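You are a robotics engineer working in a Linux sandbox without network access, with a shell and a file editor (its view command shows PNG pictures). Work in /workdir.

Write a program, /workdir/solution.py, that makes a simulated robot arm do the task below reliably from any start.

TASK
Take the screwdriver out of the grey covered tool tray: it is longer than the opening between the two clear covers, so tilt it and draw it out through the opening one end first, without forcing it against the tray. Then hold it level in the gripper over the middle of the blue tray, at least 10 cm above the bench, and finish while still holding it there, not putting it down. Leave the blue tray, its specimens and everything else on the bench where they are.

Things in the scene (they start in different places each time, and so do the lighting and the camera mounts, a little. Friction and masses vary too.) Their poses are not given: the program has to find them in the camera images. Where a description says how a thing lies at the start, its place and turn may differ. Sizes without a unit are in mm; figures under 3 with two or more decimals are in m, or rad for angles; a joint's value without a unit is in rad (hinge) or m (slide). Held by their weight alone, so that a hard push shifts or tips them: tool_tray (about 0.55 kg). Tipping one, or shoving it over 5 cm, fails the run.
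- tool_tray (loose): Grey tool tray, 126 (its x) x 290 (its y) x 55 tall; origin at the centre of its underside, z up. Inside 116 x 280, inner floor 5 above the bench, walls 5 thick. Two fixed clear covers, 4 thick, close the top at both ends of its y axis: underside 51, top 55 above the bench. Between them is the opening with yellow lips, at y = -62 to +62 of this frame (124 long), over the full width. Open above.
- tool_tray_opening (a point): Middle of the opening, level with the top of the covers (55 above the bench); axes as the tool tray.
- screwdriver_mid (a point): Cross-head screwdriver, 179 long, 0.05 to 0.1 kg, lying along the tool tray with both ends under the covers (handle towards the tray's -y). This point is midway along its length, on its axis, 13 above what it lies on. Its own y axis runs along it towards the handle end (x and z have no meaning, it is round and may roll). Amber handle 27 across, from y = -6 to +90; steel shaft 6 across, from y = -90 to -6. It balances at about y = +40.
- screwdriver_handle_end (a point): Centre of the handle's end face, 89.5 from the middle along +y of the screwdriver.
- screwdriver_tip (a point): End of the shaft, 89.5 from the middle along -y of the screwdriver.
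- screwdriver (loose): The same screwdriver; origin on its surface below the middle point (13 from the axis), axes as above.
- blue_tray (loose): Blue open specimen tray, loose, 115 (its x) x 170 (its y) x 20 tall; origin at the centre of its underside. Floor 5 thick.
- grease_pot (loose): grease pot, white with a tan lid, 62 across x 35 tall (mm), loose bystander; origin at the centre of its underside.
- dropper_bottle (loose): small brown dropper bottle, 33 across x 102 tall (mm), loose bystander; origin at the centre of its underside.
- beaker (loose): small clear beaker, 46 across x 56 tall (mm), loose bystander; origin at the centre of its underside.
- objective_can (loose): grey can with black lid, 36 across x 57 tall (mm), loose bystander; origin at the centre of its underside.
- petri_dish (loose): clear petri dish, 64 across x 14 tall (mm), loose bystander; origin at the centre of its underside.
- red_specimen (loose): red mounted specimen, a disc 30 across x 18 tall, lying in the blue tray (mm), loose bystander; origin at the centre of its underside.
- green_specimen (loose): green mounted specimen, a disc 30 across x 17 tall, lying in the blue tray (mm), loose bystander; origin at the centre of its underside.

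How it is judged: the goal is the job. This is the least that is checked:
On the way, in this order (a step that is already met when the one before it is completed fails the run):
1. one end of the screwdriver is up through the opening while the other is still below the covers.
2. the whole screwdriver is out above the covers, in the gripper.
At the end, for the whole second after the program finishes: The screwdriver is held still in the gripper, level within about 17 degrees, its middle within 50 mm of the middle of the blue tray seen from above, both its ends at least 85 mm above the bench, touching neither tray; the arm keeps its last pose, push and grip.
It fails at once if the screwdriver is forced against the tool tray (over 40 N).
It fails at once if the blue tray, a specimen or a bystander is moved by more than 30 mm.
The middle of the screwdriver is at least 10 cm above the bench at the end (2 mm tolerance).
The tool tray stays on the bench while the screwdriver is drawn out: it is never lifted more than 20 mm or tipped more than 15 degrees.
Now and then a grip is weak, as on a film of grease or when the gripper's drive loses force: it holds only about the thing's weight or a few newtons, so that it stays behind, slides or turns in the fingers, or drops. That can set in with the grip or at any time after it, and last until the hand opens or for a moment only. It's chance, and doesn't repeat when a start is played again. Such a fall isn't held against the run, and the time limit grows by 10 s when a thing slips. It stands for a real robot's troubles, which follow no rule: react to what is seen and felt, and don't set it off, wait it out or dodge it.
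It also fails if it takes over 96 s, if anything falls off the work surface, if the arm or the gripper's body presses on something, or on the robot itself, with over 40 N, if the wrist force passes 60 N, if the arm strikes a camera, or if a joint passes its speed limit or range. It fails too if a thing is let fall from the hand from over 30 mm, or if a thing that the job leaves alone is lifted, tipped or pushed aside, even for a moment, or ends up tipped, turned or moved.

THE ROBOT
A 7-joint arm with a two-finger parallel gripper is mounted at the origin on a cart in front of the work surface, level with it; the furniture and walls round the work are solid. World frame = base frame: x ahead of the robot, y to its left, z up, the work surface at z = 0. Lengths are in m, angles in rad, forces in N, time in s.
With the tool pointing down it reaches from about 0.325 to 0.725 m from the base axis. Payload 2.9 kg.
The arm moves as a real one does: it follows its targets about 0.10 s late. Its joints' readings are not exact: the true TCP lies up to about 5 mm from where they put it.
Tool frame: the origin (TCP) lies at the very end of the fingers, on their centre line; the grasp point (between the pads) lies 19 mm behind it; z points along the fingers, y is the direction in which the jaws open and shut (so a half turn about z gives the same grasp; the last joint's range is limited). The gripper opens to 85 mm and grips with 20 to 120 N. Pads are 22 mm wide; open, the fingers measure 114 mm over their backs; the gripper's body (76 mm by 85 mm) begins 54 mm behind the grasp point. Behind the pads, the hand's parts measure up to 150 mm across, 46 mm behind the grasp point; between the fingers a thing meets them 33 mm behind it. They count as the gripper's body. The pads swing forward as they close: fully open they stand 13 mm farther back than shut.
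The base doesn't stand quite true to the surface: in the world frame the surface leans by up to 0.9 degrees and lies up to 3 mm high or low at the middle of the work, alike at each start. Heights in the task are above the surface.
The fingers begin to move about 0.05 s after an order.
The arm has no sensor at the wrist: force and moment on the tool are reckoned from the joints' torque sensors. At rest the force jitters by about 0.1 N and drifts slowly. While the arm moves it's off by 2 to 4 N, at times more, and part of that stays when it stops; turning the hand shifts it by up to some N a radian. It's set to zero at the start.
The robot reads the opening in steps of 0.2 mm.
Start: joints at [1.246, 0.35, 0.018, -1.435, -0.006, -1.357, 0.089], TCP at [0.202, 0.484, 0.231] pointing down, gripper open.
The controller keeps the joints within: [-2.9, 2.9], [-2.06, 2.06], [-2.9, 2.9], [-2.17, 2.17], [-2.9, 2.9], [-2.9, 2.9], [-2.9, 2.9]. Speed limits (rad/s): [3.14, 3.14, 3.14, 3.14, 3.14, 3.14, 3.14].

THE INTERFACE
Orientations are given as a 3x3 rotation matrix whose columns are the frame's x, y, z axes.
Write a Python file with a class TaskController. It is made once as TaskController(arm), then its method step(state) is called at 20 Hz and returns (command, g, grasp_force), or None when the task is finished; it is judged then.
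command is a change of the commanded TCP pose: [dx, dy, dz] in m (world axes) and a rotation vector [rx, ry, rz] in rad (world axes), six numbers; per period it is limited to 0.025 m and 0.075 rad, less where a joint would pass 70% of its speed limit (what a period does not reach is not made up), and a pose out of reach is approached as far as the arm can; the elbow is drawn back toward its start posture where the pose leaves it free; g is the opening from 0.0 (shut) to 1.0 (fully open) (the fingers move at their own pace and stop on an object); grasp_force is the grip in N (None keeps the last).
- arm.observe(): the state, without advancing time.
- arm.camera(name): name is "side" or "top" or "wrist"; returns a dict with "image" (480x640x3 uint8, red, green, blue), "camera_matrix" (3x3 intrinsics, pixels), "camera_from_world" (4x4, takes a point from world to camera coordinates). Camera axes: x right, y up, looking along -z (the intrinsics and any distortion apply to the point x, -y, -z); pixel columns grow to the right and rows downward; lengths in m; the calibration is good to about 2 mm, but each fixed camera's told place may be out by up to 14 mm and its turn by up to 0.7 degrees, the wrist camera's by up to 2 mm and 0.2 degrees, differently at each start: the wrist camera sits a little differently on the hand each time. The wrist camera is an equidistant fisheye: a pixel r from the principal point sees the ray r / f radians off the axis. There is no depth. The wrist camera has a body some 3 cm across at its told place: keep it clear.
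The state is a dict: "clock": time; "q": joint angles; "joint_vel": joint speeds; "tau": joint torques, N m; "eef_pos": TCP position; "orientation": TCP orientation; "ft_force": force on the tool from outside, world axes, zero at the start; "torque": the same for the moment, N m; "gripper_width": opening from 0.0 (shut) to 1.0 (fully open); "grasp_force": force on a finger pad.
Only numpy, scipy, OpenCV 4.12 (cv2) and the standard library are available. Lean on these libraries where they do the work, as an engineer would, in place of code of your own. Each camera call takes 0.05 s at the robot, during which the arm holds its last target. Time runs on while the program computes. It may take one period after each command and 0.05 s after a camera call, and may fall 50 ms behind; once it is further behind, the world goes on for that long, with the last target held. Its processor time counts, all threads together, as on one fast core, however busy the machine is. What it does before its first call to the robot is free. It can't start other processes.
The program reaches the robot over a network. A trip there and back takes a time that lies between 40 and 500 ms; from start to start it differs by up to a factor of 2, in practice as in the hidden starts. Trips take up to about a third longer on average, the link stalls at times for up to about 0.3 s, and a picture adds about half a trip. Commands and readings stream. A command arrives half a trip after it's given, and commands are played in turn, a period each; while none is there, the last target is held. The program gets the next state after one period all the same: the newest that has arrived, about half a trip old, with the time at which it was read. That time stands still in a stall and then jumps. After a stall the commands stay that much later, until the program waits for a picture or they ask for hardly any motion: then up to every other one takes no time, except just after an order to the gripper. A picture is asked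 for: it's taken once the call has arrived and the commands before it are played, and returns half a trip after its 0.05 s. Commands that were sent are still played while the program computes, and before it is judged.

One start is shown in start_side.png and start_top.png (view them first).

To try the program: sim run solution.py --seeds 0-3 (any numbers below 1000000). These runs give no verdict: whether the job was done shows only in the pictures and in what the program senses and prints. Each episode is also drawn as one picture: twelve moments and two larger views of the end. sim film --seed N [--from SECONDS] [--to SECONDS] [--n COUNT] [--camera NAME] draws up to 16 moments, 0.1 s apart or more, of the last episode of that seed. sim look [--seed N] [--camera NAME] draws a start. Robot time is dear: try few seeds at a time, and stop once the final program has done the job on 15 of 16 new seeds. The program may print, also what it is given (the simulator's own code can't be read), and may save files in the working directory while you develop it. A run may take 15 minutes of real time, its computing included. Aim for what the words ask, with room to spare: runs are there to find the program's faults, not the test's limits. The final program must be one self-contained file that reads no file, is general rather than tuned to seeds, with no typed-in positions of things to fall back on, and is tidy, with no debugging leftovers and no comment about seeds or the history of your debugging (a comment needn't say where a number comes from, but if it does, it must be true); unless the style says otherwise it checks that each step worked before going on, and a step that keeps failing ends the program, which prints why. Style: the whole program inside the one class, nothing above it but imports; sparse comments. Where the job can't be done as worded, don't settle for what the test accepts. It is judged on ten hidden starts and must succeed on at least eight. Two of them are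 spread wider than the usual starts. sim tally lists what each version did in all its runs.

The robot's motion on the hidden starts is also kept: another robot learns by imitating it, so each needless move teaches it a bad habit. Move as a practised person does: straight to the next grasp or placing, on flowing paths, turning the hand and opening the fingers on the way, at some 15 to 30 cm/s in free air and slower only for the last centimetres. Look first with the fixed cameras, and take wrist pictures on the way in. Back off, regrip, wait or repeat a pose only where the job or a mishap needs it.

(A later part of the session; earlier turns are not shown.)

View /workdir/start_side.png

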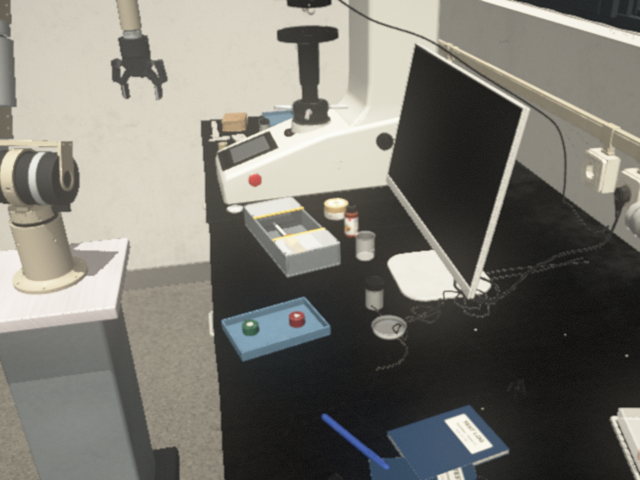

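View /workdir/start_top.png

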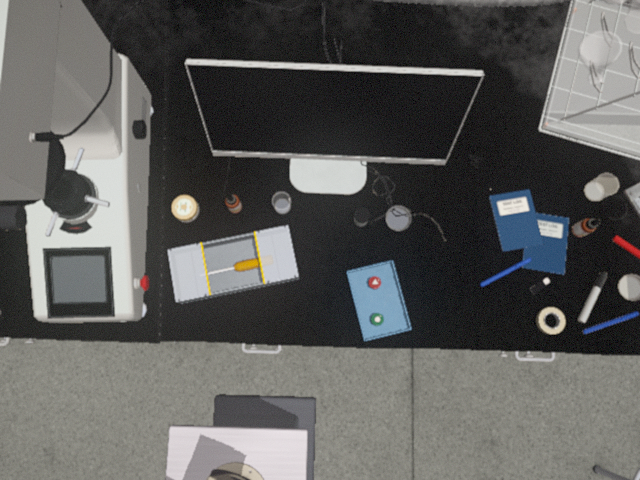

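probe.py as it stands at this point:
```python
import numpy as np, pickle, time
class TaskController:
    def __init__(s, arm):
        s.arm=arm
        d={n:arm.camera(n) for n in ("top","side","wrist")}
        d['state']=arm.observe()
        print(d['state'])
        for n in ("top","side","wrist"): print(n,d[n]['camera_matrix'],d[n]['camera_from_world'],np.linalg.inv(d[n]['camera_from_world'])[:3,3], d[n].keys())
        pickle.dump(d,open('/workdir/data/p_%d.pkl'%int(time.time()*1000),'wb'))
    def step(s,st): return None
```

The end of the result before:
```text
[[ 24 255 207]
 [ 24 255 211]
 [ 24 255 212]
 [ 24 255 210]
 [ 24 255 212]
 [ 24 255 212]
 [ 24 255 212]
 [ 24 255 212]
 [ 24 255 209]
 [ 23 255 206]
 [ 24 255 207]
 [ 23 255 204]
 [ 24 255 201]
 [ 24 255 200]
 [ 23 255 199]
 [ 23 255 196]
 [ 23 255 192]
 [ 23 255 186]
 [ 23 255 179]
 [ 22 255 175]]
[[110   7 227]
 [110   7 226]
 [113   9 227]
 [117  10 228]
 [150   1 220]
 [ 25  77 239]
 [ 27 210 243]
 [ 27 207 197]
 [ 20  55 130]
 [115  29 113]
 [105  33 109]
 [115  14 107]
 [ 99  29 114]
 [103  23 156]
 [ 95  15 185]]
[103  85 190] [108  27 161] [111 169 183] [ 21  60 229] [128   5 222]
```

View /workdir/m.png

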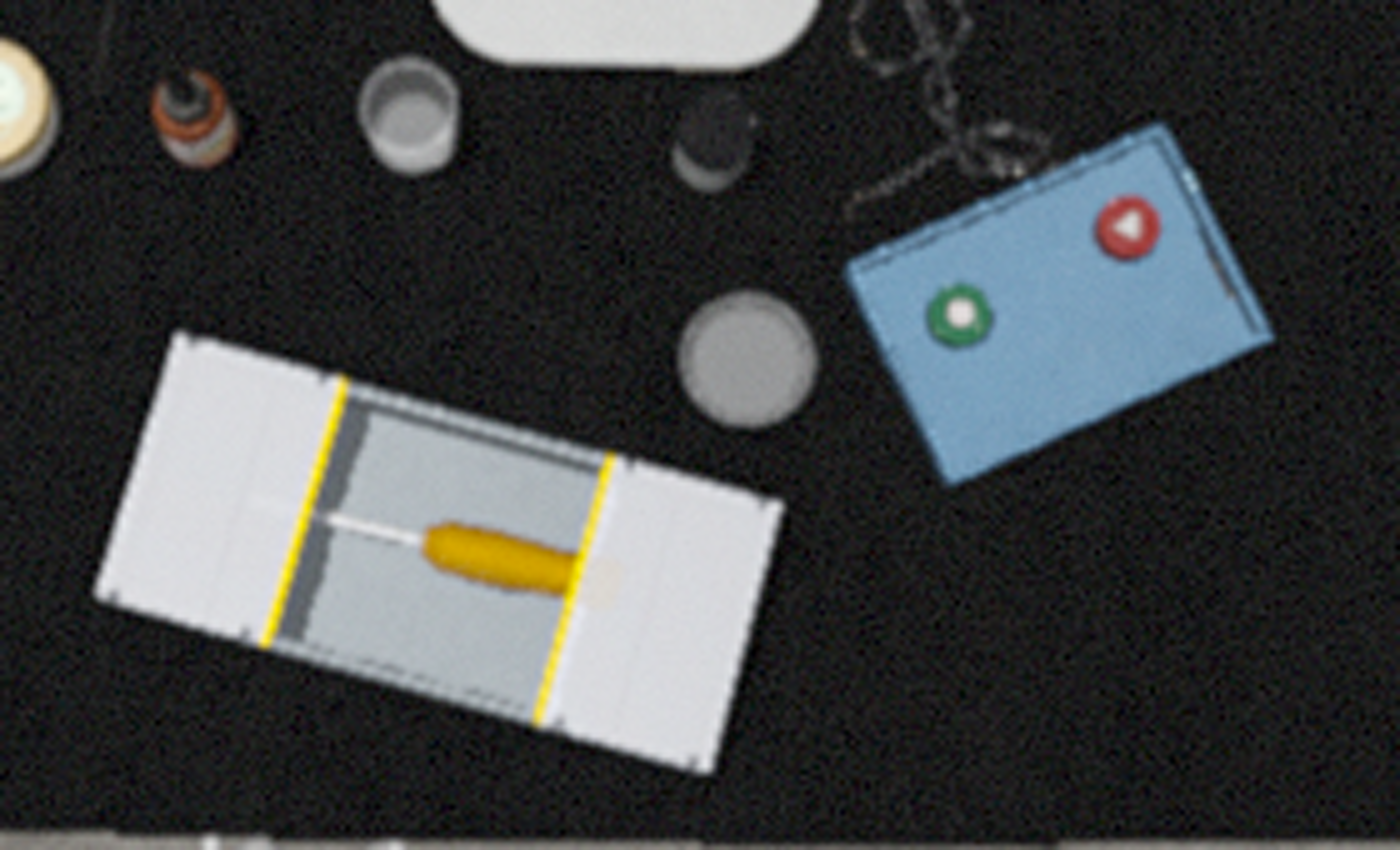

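```bash
cd /workdir; cat > probe.py <<'E'
import numpy as np, pickle, time, cv2
from scipy.spatial.transform import Rotation as Rot
def ray(c,uv):
    K=c['camera_matrix'];T=np.linalg.inv(c['camera_from_world'])
    d=np.c_[(uv[:,0]-K[0,2])/K[0,0],-(uv[:,1]-K[1,2])/K[1,1],-np.ones(len(uv))]
    return T[:3,3],d@T[:3,:3].T
def onz(c,uv,z):
    o,d=ray(c,uv);return o+d*((z-o[2])/d[:,2])[:,None]
def down(yaw): 
    return np.array([[np.cos(yaw),np.sin(yaw),0],[np.sin(yaw),-np.cos(yaw),0],[0,0,-1]])
class TaskController:
    def __init__(s, arm):
        s.arm=arm; s.log=[]; s.pics=[]; s.g=1.; s.gen=s.run()
    def pic(s,n):
        c=s.arm.camera(n); c['name']=n; c['state']=s.arm.observe(); c['cmd']=(s.p.copy(),s.R.copy()); s.pics.append(c); return c
    def move(s,p,yaw,T):
        p0=s.p.copy();y0=s.yaw;n=int(T*20)
        for i in range(1,n+1):
            t=i/n;t=t*t*(3-2*t)
            q=p0+(p-p0)*t;s.yaw=y0+(yaw-y0)*t;R=down(s.yaw)
            c=np.r_[q-s.p,Rot.from_matrix(R@s.R.T).as_rotvec()];s.p=q;s.R=R
            yield c
    def run(s):
        s.p=s.st['eef_pos'].copy();s.R=s.st['orientation'].copy();s.yaw=np.arctan2(s.R[1,0],s.R[0,0])
        c=s.pic('top')
        h=cv2.cvtColor(c['image'],cv2.COLOR_RGB2HSV)
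        m=cv2.inRange(h,(15,170,120),(35,255,255))
        v,u=np.nonzero(m);P=onz(c,np.c_[u,v],.05)
        P=P[(abs(P[:,0]-.45)<.13)&(abs(P[:,1]+.1)<.35)]
        (cx,cy),wh,a=cv2.minAreaRect(P[:,:2].astype(np.float32));print(cx,cy,wh,a)
        a=np.radians((a+45)%90-45)
        s.g=.6
        yaw=a-np.pi/2
        ax=np.array([np.cos(yaw),np.sin(yaw),0]);C=np.array([cx,cy,0])
        yield from s.move(C+[0,0,.16]-.03*ax,yaw,3.2)
        s.pic('wrist')
        yield from s.move(C+[0,0,.12]-.01*ax,yaw,.8)
        s.pic('wrist')
        yield from s.move(C+[0,0,.085]+.02*ax,yaw,.8)
        s.pic('wrist');s.pic('side');s.pic('top')
        yield from s.move(C+[0,0,.11]+.02*ax,yaw+np.pi,3.6)
        s.pic('wrist')
        for i in range(15): yield np.zeros(6)
        pickle.dump((s.log,s.pics),open('/workdir/data/q_%d.pkl'%int(time.time()*1000),'wb'))
    def step(s,st):
        s.st=st
        c=next(s.gen,None)
        if c is None: return None
        s.log.append((st,s.p.copy(),s.R.copy()))
        return c,s.g,40
E
sim run probe.py --seeds 1; python3 -c "
import cv2,numpy as np,pickle,glob
np.set_printoptions(precision=4,suppress=True,linewidth=200)
log,pics=pickle.load(open(sorted(glob.glob('data/q_*'))[-1],'rb'))
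im=[p['image'][...,::-1] for p in pics[1:]]
cv2.imwrite('m.png',np.vstack([np.hstack(im[:3]),np.hstack(im[3:])]))
for st,p,R in log[::3]: print(round(st['clock'],3),p,st['eef_pos'],st['ft_force'].round(1),round(st['gripper_width'],3),st['q'].round(2))
for c in pics:
  T=np.linalg.inv(c['camera_from_world']);st=c['state'];print(c['name'],st['clock'],st['orientation'].T@(T[:3,3]-st['eef_pos']),st['eef_pos']-c['cmd'][0], (st['orientation'].T@T[:3,:3]).ravel())
"
```

View /workdir/m.png

```text
seed 1: ran (14.04 s)
  peaks (forces smoothed over 0.04 s; joint_speed as a share of its limit): {'wrist_N': 0.92, 'joint_speed': 0.39}
  printed:
    0.4527582824230194 -0.37407785654067993 (0.12963855266571045, 0.1258343756198883) 89.91666412353516
seed 1 drawn, picture: /workdir/pics/film_2_1.png
1 run
0.0 [0.2028 0.4846 0.2284] [0.2027 0.4852 0.2284] [0. 0. 0.] 1.0 [ 1.24  0.35  0.02 -1.43 -0.01 -1.36  0.09]
0.492 [0.2055 0.4758 0.2276] [0.2027 0.4852 0.2285] [-0.1  0.  -0.1] 1.0 [ 1.24  0.35  0.02 -1.43 -0.01 -1.36  0.09]
0.642 [0.211  0.4576 0.2261] [0.2027 0.4852 0.2285] [-0.1  0.2  0.1] 1.0 [ 1.24  0.35  0.02 -1.43 -0.01 -1.36  0.09]
0.792 [0.2191 0.4307 0.2239] [0.2032 0.4855 0.229 ] [-0.4  2.1 -0.1] 0.843 [ 1.24  0.35  0.02 -1.44 -0.01 -1.35  0.09]
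0.942 [0.2294 0.3964 0.2211] [0.2051 0.4762 0.2296] [-0.8  4.   0. ] 0.605 [ 1.25  0.34  0.01 -1.46 -0.01 -1.34  0.11]
1.083 [0.2417 0.3556 0.2177] [0.2078 0.4594 0.229 ] [0.2 1.2 0.7] 0.599 [ 1.25  0.31 -0.02 -1.5  -0.   -1.33  0.14]
1.242 [0.2557 0.3093 0.2139] [0.2171 0.4309 0.2271] [ 0.7  2.1 -1.3] 0.599 [ 1.24  0.26 -0.05 -1.57  0.01 -1.31  0.19]
1.392 [0.271  0.2586 0.2097] [0.228  0.3964 0.2246] [-0.2  0.6  1.5] 0.599 [ 1.23  0.21 -0.09 -1.64  0.01 -1.29  0.25]
1.542 [0.2873 0.2044 0.2053] [0.2408 0.3555 0.2215] [1.2 1.1 0.2] 0.599 [ 1.21  0.16 -0.14 -1.71  0.02 -1.27  0.32]
1.692 [0.3044 0.1479 0.2006] [0.2548 0.3094 0.2178] [-0.2  1.2  0.7] 0.599 [ 1.18  0.11 -0.19 -1.78  0.02 -1.25  0.38]
1.833 [0.3219 0.09   0.1958] [0.2688 0.2623 0.2138] [-2.8 -0.  -0.2] 0.599 [ 1.13  0.06 -0.25 -1.85  0.01 -1.23  0.45]
1.983 [0.3394 0.0317 0.191 ] [0.2858 0.2084 0.2095] [-1.6 -0.   1. ] 0.599 [ 1.07  0.02 -0.31 -1.9   0.   -1.22  0.51]
2.142 [ 0.3568 -0.0258  0.1863] [0.3045 0.149  0.2046] [-3.7  1.3 -1. ] 0.599 [ 0.99 -0.01 -0.39 -1.93 -0.   -1.21  0.55]
2.292 [ 0.3737 -0.0817  0.1816] [0.3231 0.0903 0.2009] [-1.5  3.3  0. ] 0.599 [ 0.89 -0.01 -0.47 -1.94 -0.   -1.2   0.56]
2.442 [ 0.3897 -0.1348  0.1773] [0.3367 0.0306 0.1938] [-3.5  2.7 -0.4] 0.599 [ 0.78  0.03 -0.54 -1.93  0.02 -1.18  0.56]
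2.592 [ 0.4046 -0.1842  0.1732] [ 0.3541 -0.0258  0.1891] [-3.7  3.2 -1.2] 0.599 [ 0.64  0.11 -0.61 -1.89  0.06 -1.17  0.53]
2.742 [ 0.418  -0.2288  0.1695] [ 0.3712 -0.0806  0.1848] [-3.5  1.7 -0.9] 0.599 [ 0.48  0.2  -0.64 -1.82  0.13 -1.17  0.51]
2.892 [ 0.4297 -0.2676  0.1663] [ 0.389  -0.1337  0.1807] [-5.   3.5  0. ] 0.599 [ 0.32  0.29 -0.64 -1.74  0.18 -1.17  0.5 ]
3.042 [ 0.4394 -0.2995  0.1637] [ 0.4029 -0.1854  0.1774] [-3.4  4.3 -0.1] 0.599 [ 0.17  0.37 -0.63 -1.66  0.23 -1.18  0.53]
3.192 [ 0.4466 -0.3236  0.1617] [ 0.4163 -0.2298  0.174 ] [-4.3  2.9 -0.3] 0.599 [ 0.04  0.45 -0.61 -1.57  0.26 -1.2   0.57]
3.342 [ 0.4512 -0.3388  0.1604] [ 0.4278 -0.2684  0.171 ] [-4.6  4.4 -0.9] 0.599 [-0.07  0.51 -0.58 -1.49  0.29 -1.22  0.63]
3.492 [ 0.4528 -0.3441  0.16  ] [ 0.4368 -0.3008  0.1685] [-2.3  4.4 -2.7] 0.599 [-0.15  0.56 -0.56 -1.41  0.29 -1.25  0.7 ]
4.133 [ 0.4528 -0.3459  0.1563] [ 0.4529 -0.344   0.1632] [-3.9  5.2 -0.7] 0.599 [-0.29  0.62 -0.47 -1.3   0.28 -1.28  0.81]
4.283 [ 0.4528 -0.3504  0.1473] [ 0.4549 -0.3416  0.163 ] [-4.8  5.5 -0.4] 0.599 [-0.28  0.62 -0.47 -1.3   0.27 -1.28  0.81]
4.433 [ 0.4528 -0.3559  0.1363] [ 0.4542 -0.3428  0.1625] [-4.9  4.5 -1.2] 0.599 [-0.29  0.62 -0.46 -1.3   0.27 -1.28  0.81]
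4.592 [ 0.4528 -0.361   0.1263] [ 0.4544 -0.3464  0.1586] [-4.2  4.7 -0.2] 0.599 [-0.31  0.62 -0.44 -1.3   0.26 -1.27  0.82]
4.742 [ 0.4528 -0.3639  0.1204] [ 0.4535 -0.3519  0.1509] [-3.4  5.7  0.1] 0.599 [-0.33  0.63 -0.41 -1.31  0.24 -1.25  0.82]
5.383 [ 0.4528 -0.3654  0.1185] [ 0.4525 -0.3648  0.1225] [-3.1  6.4  2. ] 0.599 [-0.4   0.64 -0.33 -1.34  0.2  -1.19  0.83]
5.525 [ 0.4528 -0.371   0.1119] [ 0.4525 -0.3647  0.1224] [-3.3  5.9  1.8] 0.599 [-0.4   0.64 -0.33 -1.34  0.2  -1.19  0.83]
5.683 [ 0.4528 -0.3791  0.1025] [ 0.4525 -0.3648  0.1223] [-3.8  5.8  2.2] 0.599 [-0.4   0.64 -0.33 -1.34  0.2  -1.19  0.83]
5.833 [ 0.4527 -0.3871  0.0931] [ 0.4528 -0.366   0.1201] [-3.5  5.1  1.2] 0.599 [-0.41  0.64 -0.31 -1.34  0.2  -1.19  0.83]
5.983 [ 0.4527 -0.3928  0.0865] [ 0.4526 -0.3721  0.1154] [-6.5  4.6  0.4] 0.599 [-0.43  0.65 -0.29 -1.34  0.18 -1.17  0.83]
6.133 [ 0.4527 -0.3941  0.085 ] [ 0.4512 -0.3795  0.1046] [-4.3  5.3 -0.8] 0.599 [-0.46  0.66 -0.27 -1.34  0.17 -1.16  0.83]
7.742 [ 0.4527 -0.3941  0.0852] [ 0.4529 -0.3948  0.088 ] [-2.5  4.4  0.7] 0.599 [-0.51  0.69 -0.22 -1.33  0.15 -1.13  0.83]
7.892 [ 0.4527 -0.3941  0.0857] [ 0.4529 -0.3948  0.088 ] [-2.3  4.2  0.8] 0.599 [-0.51  0.69 -0.22 -1.33  0.15 -1.13  0.83]
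8.042 [ 0.4527 -0.3941  0.0863] [ 0.4531 -0.3955  0.0875] [-2.4  3.5  1.5] 0.599 [-0.51  0.69 -0.21 -1.33  0.14 -1.13  0.83]
8.192 [ 0.4527 -0.3941  0.0872] [ 0.4542 -0.3959  0.0862] [-2.   4.9  1.1] 0.599 [-0.53  0.69 -0.19 -1.33  0.13 -1.13  0.81]
8.342 [ 0.4527 -0.3941  0.0882] [ 0.4535 -0.3956  0.0872] [-2.9  3.3  0.3] 0.599 [-0.54  0.68 -0.17 -1.34  0.11 -1.13  0.77]
8.483 [ 0.4527 -0.3941  0.0893] [ 0.4535 -0.3957  0.088 ] [-3.7  4.4  0.9] 0.599 [-0.56  0.67 -0.14 -1.35  0.09 -1.13  0.7 ]
8.642 [ 0.4527 -0.3941  0.0906] [ 0.4534 -0.3957  0.0889] [-4.9  3.9 -0.1] 0.599 [-0.58  0.66 -0.1  -1.36  0.07 -1.13  0.6 ]
8.792 [ 0.4527 -0.3941  0.0919] [ 0.4534 -0.3957  0.09  ] [-4.2  5.2  0.1] 0.599 [-0.6   0.65 -0.07 -1.36  0.04 -1.13  0.49]
8.942 [ 0.4527 -0.3941  0.0934] [ 0.4534 -0.3957  0.0911] [-4.1  3.  -1.4] 0.599 [-0.62  0.64 -0.03 -1.37  0.02 -1.13  0.36]
9.092 [ 0.4527 -0.3941  0.0949] [ 0.4535 -0.3958  0.0924] [-2.8  1.7 -0.5] 0.599 [-0.65  0.63  0.01 -1.38 -0.01 -1.13  0.22]
9.242 [ 0.4527 -0.3941  0.0965] [ 0.4538 -0.396   0.0938] [-3.2  3.2 -0.7] 0.599 [-0.67  0.62  0.04 -1.39 -0.03 -1.13  0.06]
9.392 [ 0.4527 -0.3941  0.098 ] [ 0.4542 -0.3964  0.0953] [-4.1  1.7 -1. ] 0.599 [-0.7   0.61  0.08 -1.4  -0.05 -1.13 -0.11]
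9.542 [ 0.4527 -0.3941  0.0996] [ 0.4545 -0.3966  0.0968] [-3.7  2.9  0.1] 0.599 [-0.72  0.61  0.12 -1.4  -0.08 -1.13 -0.28]
9.683 [ 0.4527 -0.3941  0.1011] [ 0.4546 -0.3966  0.0983] [-1.5  1.3  0.1] 0.599 [-0.75  0.6   0.16 -1.41 -0.1  -1.13 -0.45]
9.842 [ 0.4527 -0.3941  0.1026] [ 0.4546 -0.3966  0.1   ] [-2.8  0.7 -0.8] 0.599 [-0.77  0.59  0.19 -1.42 -0.12 -1.13 -0.64]
9.992 [ 0.4527 -0.3941  0.104 ] [ 0.4546 -0.3966  0.1016] [-2.5 -0.1 -1.8] 0.599 [-0.79  0.59  0.23 -1.42 -0.14 -1.14 -0.83]
10.142 [ 0.4527 -0.3941  0.1053] [ 0.4546 -0.3966  0.1031] [-0.  -0.1  0.9] 0.599 [-0.81  0.58  0.26 -1.43 -0.15 -1.14 -1.  ]
10.292 [ 0.4527 -0.3941  0.1065] [ 0.4546 -0.3966  0.1046] [-0.3  0.7 -0.5] 0.599 [-0.83  0.58  0.28 -1.43 -0.17 -1.15 -1.18]
10.442 [ 0.4527 -0.3941  0.1075] [ 0.4539 -0.3972  0.106 ] [0.8 1.2 0.9] 0.599 [-0.85  0.58  0.31 -1.43 -0.18 -1.15 -1.35]
10.592 [ 0.4527 -0.3941  0.1084] [ 0.451  -0.3997  0.1073] [ 1.   0.5 -0.7] 0.599 [-0.86  0.57  0.32 -1.44 -0.19 -1.16 -1.5 ]
10.742 [ 0.4527 -0.3941  0.1091] [ 0.4506 -0.4002  0.1084] [1.8 0.  0.3] 0.599 [-0.87  0.57  0.34 -1.44 -0.2  -1.16 -1.65]
10.892 [ 0.4527 -0.3941  0.1097] [ 0.4515 -0.3991  0.1095] [ 2.6  1.9 -0.1] 0.599 [-0.88  0.57  0.35 -1.44 -0.2  -1.16 -1.77]
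11.042 [ 0.4527 -0.3941  0.1099] [ 0.4513 -0.3992  0.1103] [ 1.8  2.6 -1.3] 0.599 [-0.88  0.57  0.35 -1.44 -0.2  -1.16 -1.88]
11.192 [ 0.4527 -0.3941  0.11  ] [ 0.451  -0.399   0.1106] [1.6 1.3 0.4] 0.599 [-0.88  0.57  0.35 -1.44 -0.2  -1.17 -1.97]
11.842 [ 0.4527 -0.3941  0.11  ] [ 0.4518 -0.3953  0.1124] [ 1.1  0.1 -1.1] 0.599 [-0.87  0.57  0.34 -1.44 -0.19 -1.17 -2.08]
11.992 [ 0.4527 -0.3941  0.11  ] [ 0.4521 -0.3952  0.1127] [ 1.6  0.2 -1.2] 0.599 [-0.87  0.57  0.34 -1.44 -0.19 -1.17 -2.08]
12.142 [ 0.4527 -0.3941  0.11  ] [ 0.4525 -0.3948  0.1131] [ 1.5  0.2 -0.9] 0.599 [-0.86  0.57  0.33 -1.43 -0.19 -1.17 -2.08]
12.292 [ 0.4527 -0.3941  0.11  ] [ 0.4526 -0.3949  0.1138] [ 1.3  0.7 -0. ] 0.599 [-0.85  0.57  0.32 -1.43 -0.18 -1.17 -2.09]
top 0.3417 [-0.5488  0.3764 -1.1176] [0.0001 0.     0.0001] [-0.9291  0.3621 -0.0751  0.3696  0.9166 -0.1527  0.0135 -0.1696 -0.9854]
wrist 4.0417 [ 0.0705 -0.0089 -0.1437] [-0.0007 -0.0008  0.0035] [ 0.0041  0.9602  0.2793  1.     -0.0045  0.0006  0.0018  0.2793 -0.9602]
wrist 5.3333 [ 0.0716 -0.011  -0.145 ] [-0.0004 -0.0008  0.0025] [-0.0002  0.96    0.2802  1.      0.0001  0.0005  0.0005  0.2802 -0.96  ]
wrist 6.625 [ 0.0704 -0.0109 -0.1434] [-0.0011 -0.0011  0.0026] [ 0.0003  0.9596  0.2815  1.      0.0002 -0.0018 -0.0018  0.2815 -0.9596]
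side 7.1083 [ 0.9225  0.0818 -0.5842] [-0.0002 -0.0005  0.0027] [ 0.1889 -0.468   0.8633 -0.982  -0.0979  0.1618  0.0088 -0.8783 -0.478 ]
top 7.5833 [-0.2272  0.1143 -1.2601] [-0.0003 -0.0006  0.0027] [ 0.9997  0.0211  0.0106  0.019  -0.9854  0.169   0.014  -0.1688 -0.9856]
wrist 11.6833 [ 0.0704 -0.0122 -0.1412] [-0.0018 -0.0017  0.0015] [-0.0069  0.9593  0.2824  1.      0.0062  0.0034  0.0016  0.2824 -0.9593]
```

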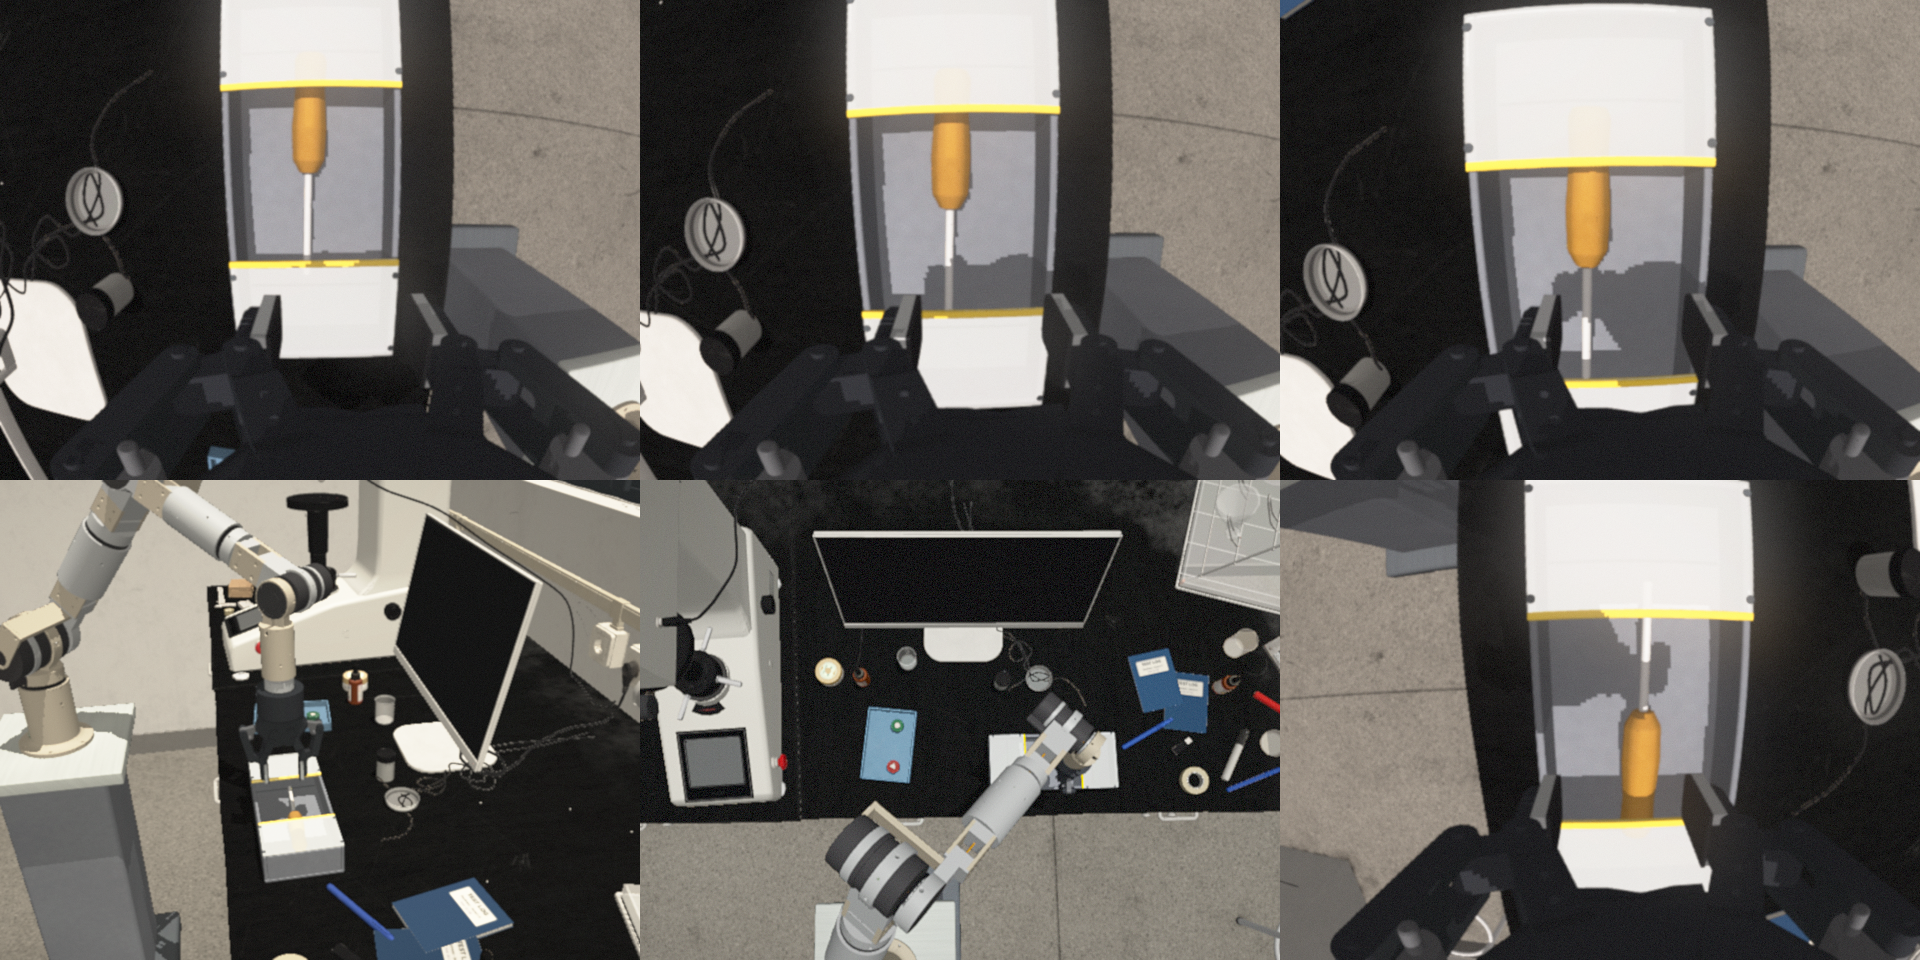

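```bash
cd /workdir; python3 -c "
import cv2,numpy as np,pickle,glob
np.set_printoptions(precision=2,suppress=True,linewidth=200)
log,pics=pickle.load(open(sorted(glob.glob('data/q_*'))[-1],'rb'))
a=pics[3]['image'];b=pics[6]['image']
cv2.imwrite('m.png',cv2.resize(np.hstack([a[90:410,170:450],b[90:410,220:500]])[...,::-1],None,fx=3.3,fy=3.3,interpolation=cv2.INTER_CUBIC))
h=cv2.cvtColor(a,cv2.COLOR_RGB2HSV)
print(np.c_[a[210,282:334:2],h[210,282:334:2]]);print(np.c_[a[152:180,308],h[152:180,308]]);print(h[376:390,370],h[376:390,320])
for st,p,R in log[::6]: print(st['torque'],st['tau'][4:])
"
for s in $(seq 10 33); do sim look --seed $s --camera top >/dev/null; done; python3 -c "
import cv2,numpy as np
im=[cv2.imread(f'pics/look_{i}.png')[130:360,130:530] for i in range(8,32)]
cv2.imwrite('m2.png',np.vstack([np.hstack(im[i:i+4]) for i in range(0,24,4)]))"
```

View /workdir/m.png

View /workdir/m2.png

```text
[[174 168 173 155   9 174]
 [171 162 161   3  15 171]
 [175 132  87  15 128 175]
 [184 133  62  17 169 184]
 [193 137  63  17 172 193]
 [214 154  72  17 169 214]
 [222 159  72  17 172 222]
 [228 168  78  18 168 228]
 [230 171  79  18 167 230]
 [233 172  80  18 167 233]
 [235 177  85  18 163 235]
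 [234 172  77  18 171 234]
 [237 180  82  19 167 237]
 [235 176  81  19 167 235]
 [235 176  81  19 167 235]
 [233 174  80  18 167 233]
 [227 163  74  17 172 227]
 [223 160  77  17 167 223]
 [215 153  71  17 171 215]
 [207 148  72  17 166 207]
 [194 141  69  17 164 194]
 [178 129  69  17 156 178]
 [164 120  64  17 155 164]
 [158 115  61  17 157 158]
 [137 116  97  14  74 137]
 [165 161 163 165   6 165]]
[[243 235 223  18  21 243]
 [244 236 223  19  22 244]
 [244 237 224  20  21 244]
 [245 238 224  20  22 245]
 [250 241 202  24  49 250]
 [254 246 152  28 102 254]
 [254 249 120  29 135 254]
 [254 249 114  29 141 254]
 [254 248 114  29 141 254]
 [254 249 117  29 138 254]
 [255 250 121  29 134 255]
 [254 247 110  29 145 254]
 [255 245 109  28 146 255]
 [252 232 102  26 152 252]
 [225 184  86  21 158 225]
 [174 136  74  19 147 174]
 [157 121  76  17 132 157]
 [153 117  72  17 135 153]
 [161 122  77  16 133 161]
 [172 126  73  16 147 172]
 [210 153  84  16 153 210]
 [233 174  86  18 161 233]
 [237 179  84  19 165 237]
 [241 186  94  19 156 241]
 [239 184  90  19 159 239]
 [239 182  88  19 161 239]
 [239 183  90  19 159 239]
 [239 182  87  19 162 239]]
[[ 22  71 118]
 [ 23  89 138]
 [ 22  97 158]
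 [ 21 138 168]
 [ 22 177 180]
 [ 23 177 187]
 [ 23 176 190]
 [ 23 182 185]
 [ 23 157 192]
 [ 22  90 201]
 [ 22  28 224]
 [ 20   7 233]
 [ 10   6 237]
 [  8   4 236]] [[  0   0  98]
 [ 17  38 106]
 [ 23  87 129]
 [ 22 106 157]
 [ 22 134 198]
 [ 25 166 242]
 [ 27 168 254]
 [ 29 158 255]
 [ 29 158 255]
 [ 29 154 255]
 [ 28 147 255]
 [ 26 104 252]
 [ 21  39 244]
 [ 15   6 238]]
[ 0.   -0.01  0.  ] [-2.06 -0.08  0.01]
[0.01 0.01 0.01] [-2.11 -0.09  0.01]
[0.12 0.02 0.25] [-0.41  0.32  0.35]
[-0.02  0.09  0.07] [0.45 0.65 0.17]
[ 0.04 -0.03  0.01] [0.68 0.66 0.11]
[0.   0.09 0.02] [-2.46  1.2   0.12]
[0.04 0.18 0.01] [-2.66  1.38  0.11]
[0.08 0.15 0.04] [ 0.03  1.46 -0.05]
[ 0.11  0.14 -0.15] [ 0.2   1.49 -0.25]
[ 0.1   0.08 -0.18] [ 0.09 -0.09 -0.08]
[ 0.17  0.1  -0.41] [ 0.16  0.14 -0.31]
[ 0.18  0.09 -0.43] [-2.56  0.14 -0.36]
[ 0.24  0.08 -0.5 ] [-2.5  1.  -0.4]
[ 0.17  0.09 -0.41] [-2.6   2.06 -0.31]
[ 0.    0.13 -0.43] [-2.51  1.94 -0.33]
[ 0.04  0.11 -0.4 ] [-2.45  1.9  -0.31]
[ 0.2   0.08 -0.48] [-2.63  2.07 -0.57]
[ 0.05  0.07 -0.29] [-2.4   1.76 -0.2 ]
[ 0.01  0.07 -0.28] [-2.53  1.65 -0.39]
[ 0.03  0.11 -0.36] [-2.38  1.85 -0.45]
[ 0.13  0.11 -0.31] [-2.54  2.   -0.4 ]
[ 0.07  0.08 -0.15] [-2.18  1.29 -0.27]
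[ 0.11  0.16 -0.14] [-2.14  0.28 -0.25]
[0.03 0.03 0.04] [-2.11 -0.6  -0.05]
[ 0.01  0.21 -0.01] [-1.93 -0.46 -0.1 ]
[-0.    0.05  0.07] [-2.08 -0.76 -0.04]
[-0.01  0.03 -0.04] [-2.19 -1.   -0.14]
[ 0.06 -0.08 -0.1 ] [-2.54 -1.18 -0.2 ]
[ 0.06 -0.05 -0.09] [-2.2  -1.07 -0.2 ]
[-0.1  -0.   -0.11] [ 0.45 -1.13 -0.03]
[ 0.01 -0.03 -0.08] [ 0.41 -0.79 -0.19]
```

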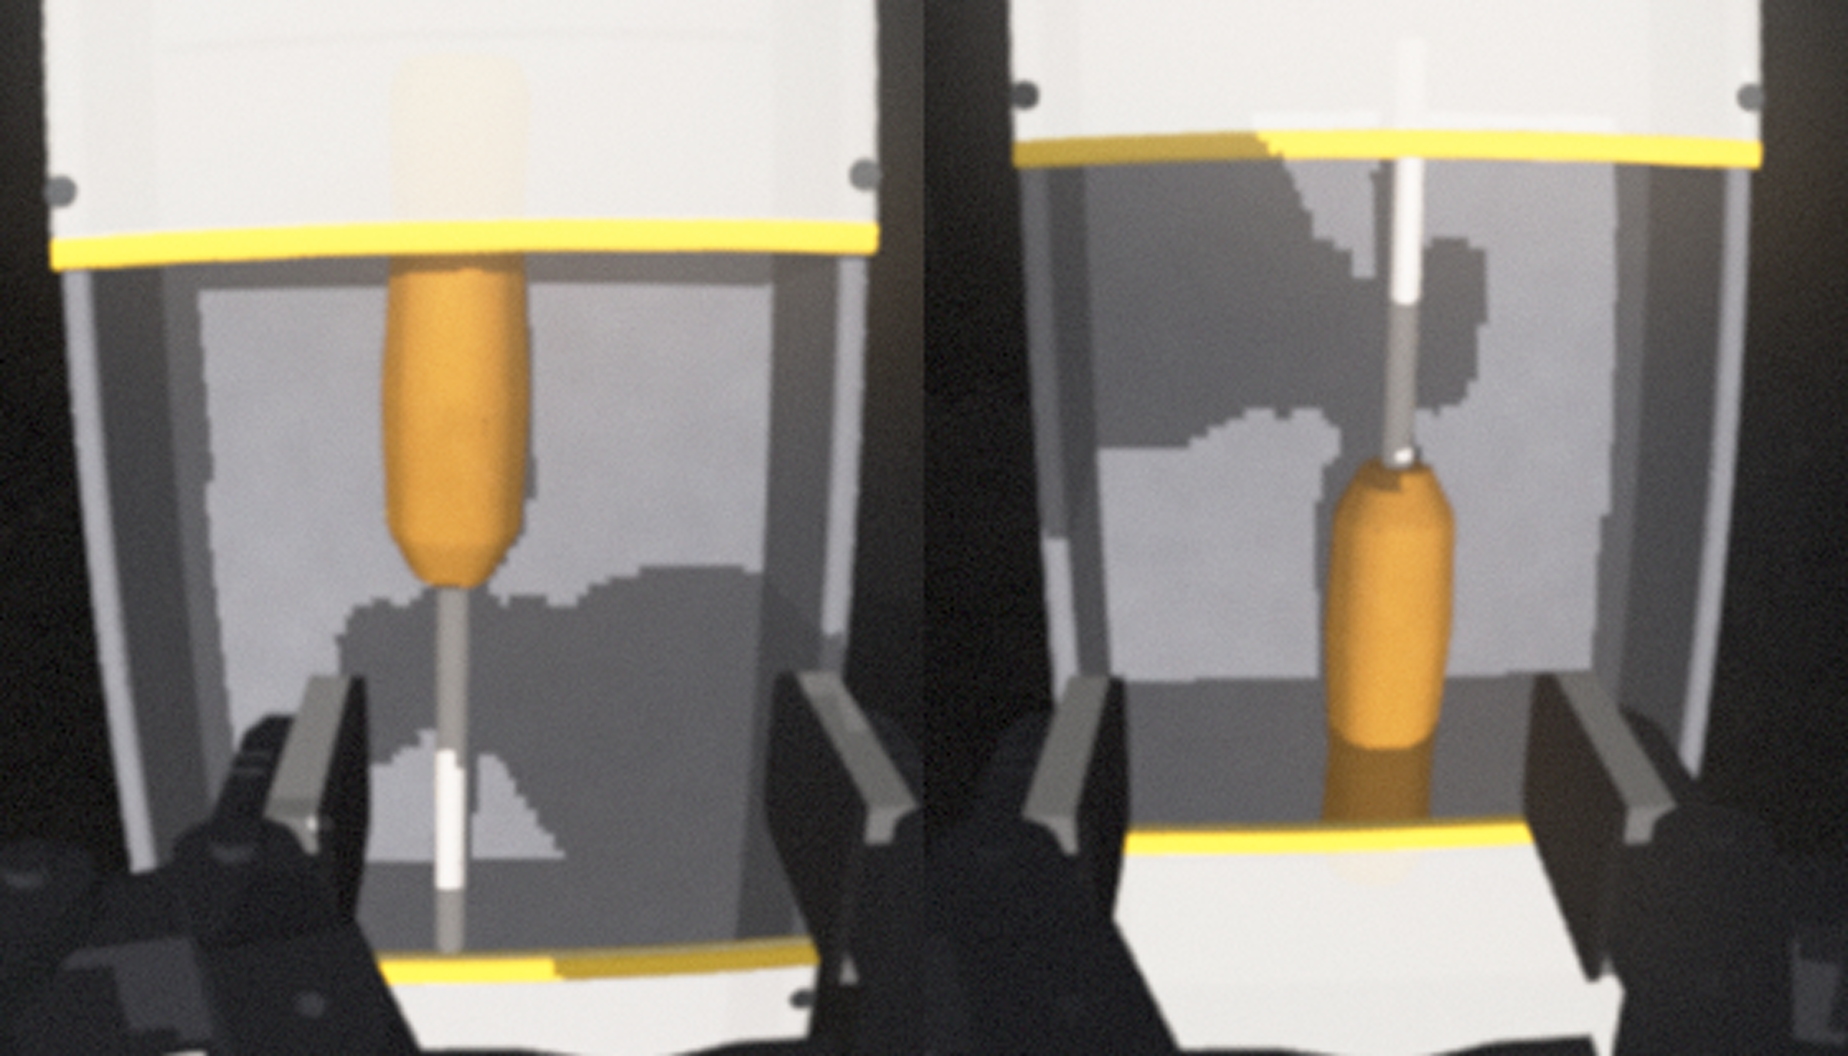

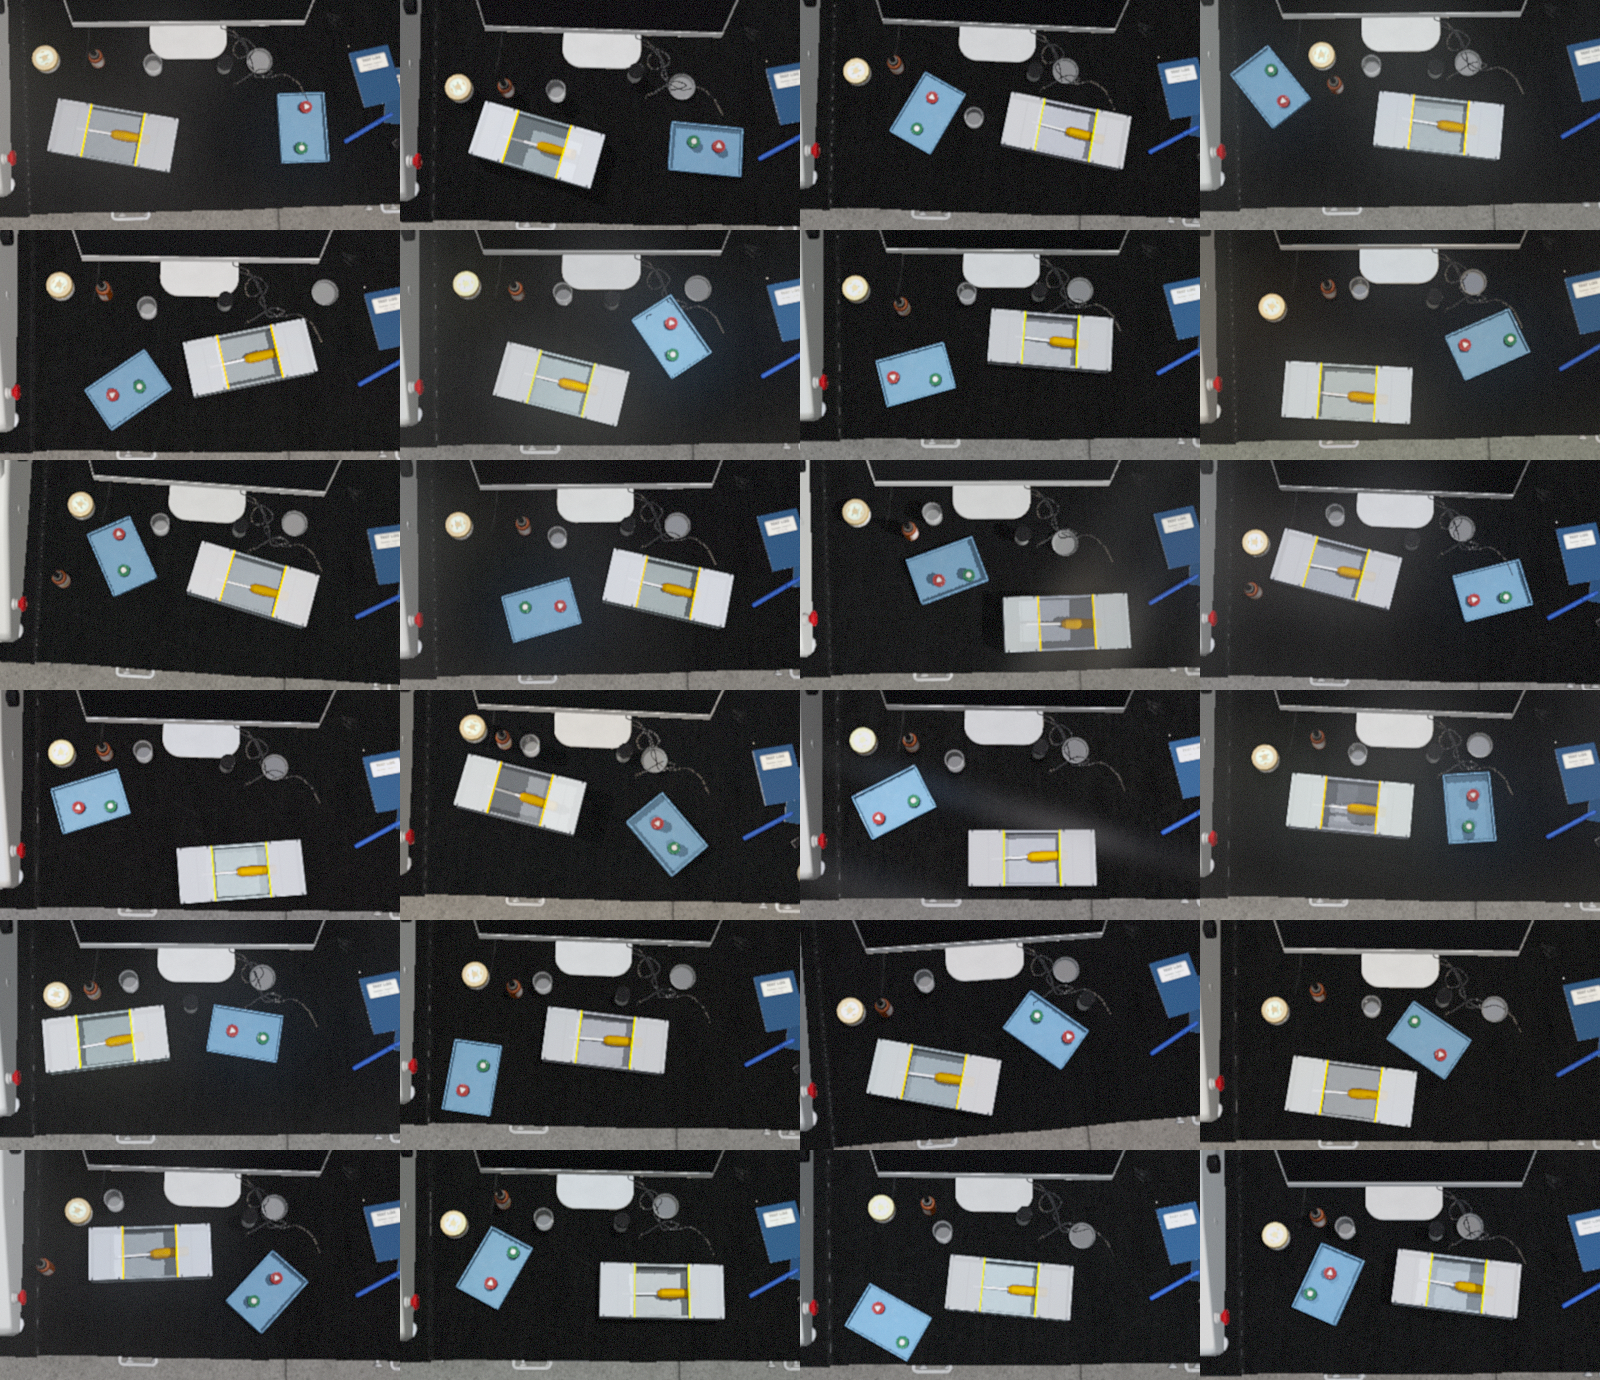

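```bash
cd /workdir; cat > cal.py <<'E'
import cv2,numpy as np,pickle,glob,itertools
from scipy.optimize import least_squares
from scipy.spatial.transform import Rotation as Rot
np.set_printoptions(precision=4,suppress=True,linewidth=200)
log,pics=pickle.load(open(sorted(glob.glob('data/q_*'))[-1],'rb'))
W=[p for p in pics if p['name']=='wrist']
def flat(c,uv):
    K=c['camera_matrix'];q=(uv-K[:2,2])/K[0,0];r=np.linalg.norm(q,axis=1,keepdims=True)+1e-9
    return q*np.tan(r)/r
def proj(c,P):
    T=c['camera_from_world'];Q=P@T[:3,:3].T+T[:3,3]
    return np.c_[Q[:,0],-Q[:,1]]/-Q[:,2:]
def dist(c,q,P):
    a=proj(c,P);h=a[cv2.convexHull(a.astype(np.float32),returnPoints=False)[:,0]]
    e=np.roll(h,-1,0)-h;n=np.c_[e[:,1],-e[:,0]];n/=np.linalg.norm(n,axis=1,keepdims=True)
    return (q@n.T-(h*n).sum(1)).max(1)*c['camera_matrix'][0,0]
def edge(m,no=None):
    e=(m>0)&(cv2.erode(m,cv2.getStructuringElement(cv2.MORPH_CROSS,(3,3)))==0)
    if no is not None: e&=cv2.dilate(no,np.ones((7,7),np.uint8))==0
    v,u=np.nonzero(e);return np.c_[u,v].astype(float)
for c in W:
    im=cv2.GaussianBlur(c['image'],(3,3),0);h=cv2.cvtColor(im,cv2.COLOR_RGB2HSV)
    m=cv2.inRange(h,(11,90,50),(36,255,255))&(im[...,0].astype(int)-im[...,2]>38).astype(np.uint8)
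    th=cv2.morphologyEx(m,cv2.MORPH_OPEN,cv2.getStructuringElement(cv2.MORPH_ELLIPSE,(17,17)))
    hm=m&cv2.dilate(th,np.ones((5,5),np.uint8));lm=m&(1-hm)
    lm=cv2.morphologyEx(lm,cv2.MORPH_OPEN,np.ones((2,2),np.uint8)) if 0 else lm
    c['l']=flat(c,edge(lm,hm));c['h']=flat(c,edge(hm,lm));c['v']=np.dstack([hm*255,lm*255,im[...,0]//2])
cv2.imwrite('m.png',np.vstack([np.hstack([c['v'] for c in W[:2]]),np.hstack([c['v'] for c in W[2:]])]))
def lips(c,x,w,t,y0=.062,hw=.063):
    R=Rot.from_euler('z',x[3]).as_matrix()
    B=np.array(list(itertools.product((-hw,hw),(y0,y0+w),(0,-t))))
    return np.minimum(*[dist(c,c['l'],B*[1,s,1]@R.T+x[:3]) for s in(1,-1)])+.5
x0=np.array([.453,-.374,.055,0])
r=least_squares(lambda x:np.concatenate([lips(c,x,*x[4:]) for c in W]),np.r_[x0,.005,.004,.062,.063],loss='soft_l1',x_scale=.01)
r=least_squares(lambda x:np.concatenate([lips(c,x,*x[4:]) for c in W]),r.x,loss='cauchy',x_scale=.01);print(r.x,np.median(abs(r.fun)))
X=r.x
for c in W:
    r=least_squares(lambda x:lips(c,x,.004,.004),X[:4],loss='cauchy',x_scale=.01);print(r.x,np.median(abs(r.fun)))
    r=least_squares(lambda x:lips(c,x,.005,.004,.061),X[:4],loss='cauchy',x_scale=.01);print('   ',r.x,np.median(abs(r.fun)))
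# handle profile on the plane of its axis
for c in W:
    T=np.linalg.inv(c['camera_from_world']);d=np.c_[c['h'][:,0],-c['h'][:,1],-np.ones(len(c['h']))]@T[:3,:3].T
    P=T[:3,3]+d*((X[2]-.0365-T[2,3])/d[:,2])[:,None]-X[:3]
    P*=1000
    print([(y,round(np.ptp(P[abs(P[:,1]-y)<.7,0]),1)) for y in range(12,-64,-3) if (abs(P[:,1]-y)<.7).any()],P[:,1].max())
E
python3 cal.py | sed 's/np.float64//g'
```

View /workdir/m.png

```text
[ 0.4587 -0.4501  0.0501  0.0178  0.1274  0.      0.0008  0.0712] 1.8113525438296878
[ 0.4633 -0.2589  0.059   0.0203] 6.807566972206352
    [ 0.4629 -0.2624  0.0688  0.0203] 6.807568489047651
[ 0.4667 -0.2566  0.044   0.0174] 203.57365576902475
    [ 0.4702 -0.3705  0.259   0.0165] 3.9456349653822906
[ 0.4658 -0.5214  0.0557  0.0171] 9.446628305199546
    [ 0.4629 -0.522   0.0665  0.017 ] 9.44822497429102
[ 0.3775 -0.2648  0.2464  0.0159] 5.063571261608167
    [ 0.4617 -0.2645  0.0529  0.0156] 7.5379107579491
[(12, (23.3)), (9, (23.3)), (6, (23.3)), (3, (22.5)), (0, (21.7)), (-3, (21.0))] 62.00292950921865
[(12, (24.3)), (9, (23.6)), (6, (23.6)), (3, (22.9)), (0, (21.5)), (-9, (16.1))] 62.69820395113851
[(12, (24.1)), (9, (23.5)), (6, (23.4)), (-3, (18.6))] 64.21185705314086
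[(12, (25.1)), (9, (24.5)), (6, (23.9)), (3, (24.0)), (0, (22.6)), (-3, (22.7)), (-6, (22.9)), (-9, (22.9)), (-12, (23.0)), (-15, (23.1)), (-18, (0.0)), (-27, (4.6))] 63.53230011887406
```

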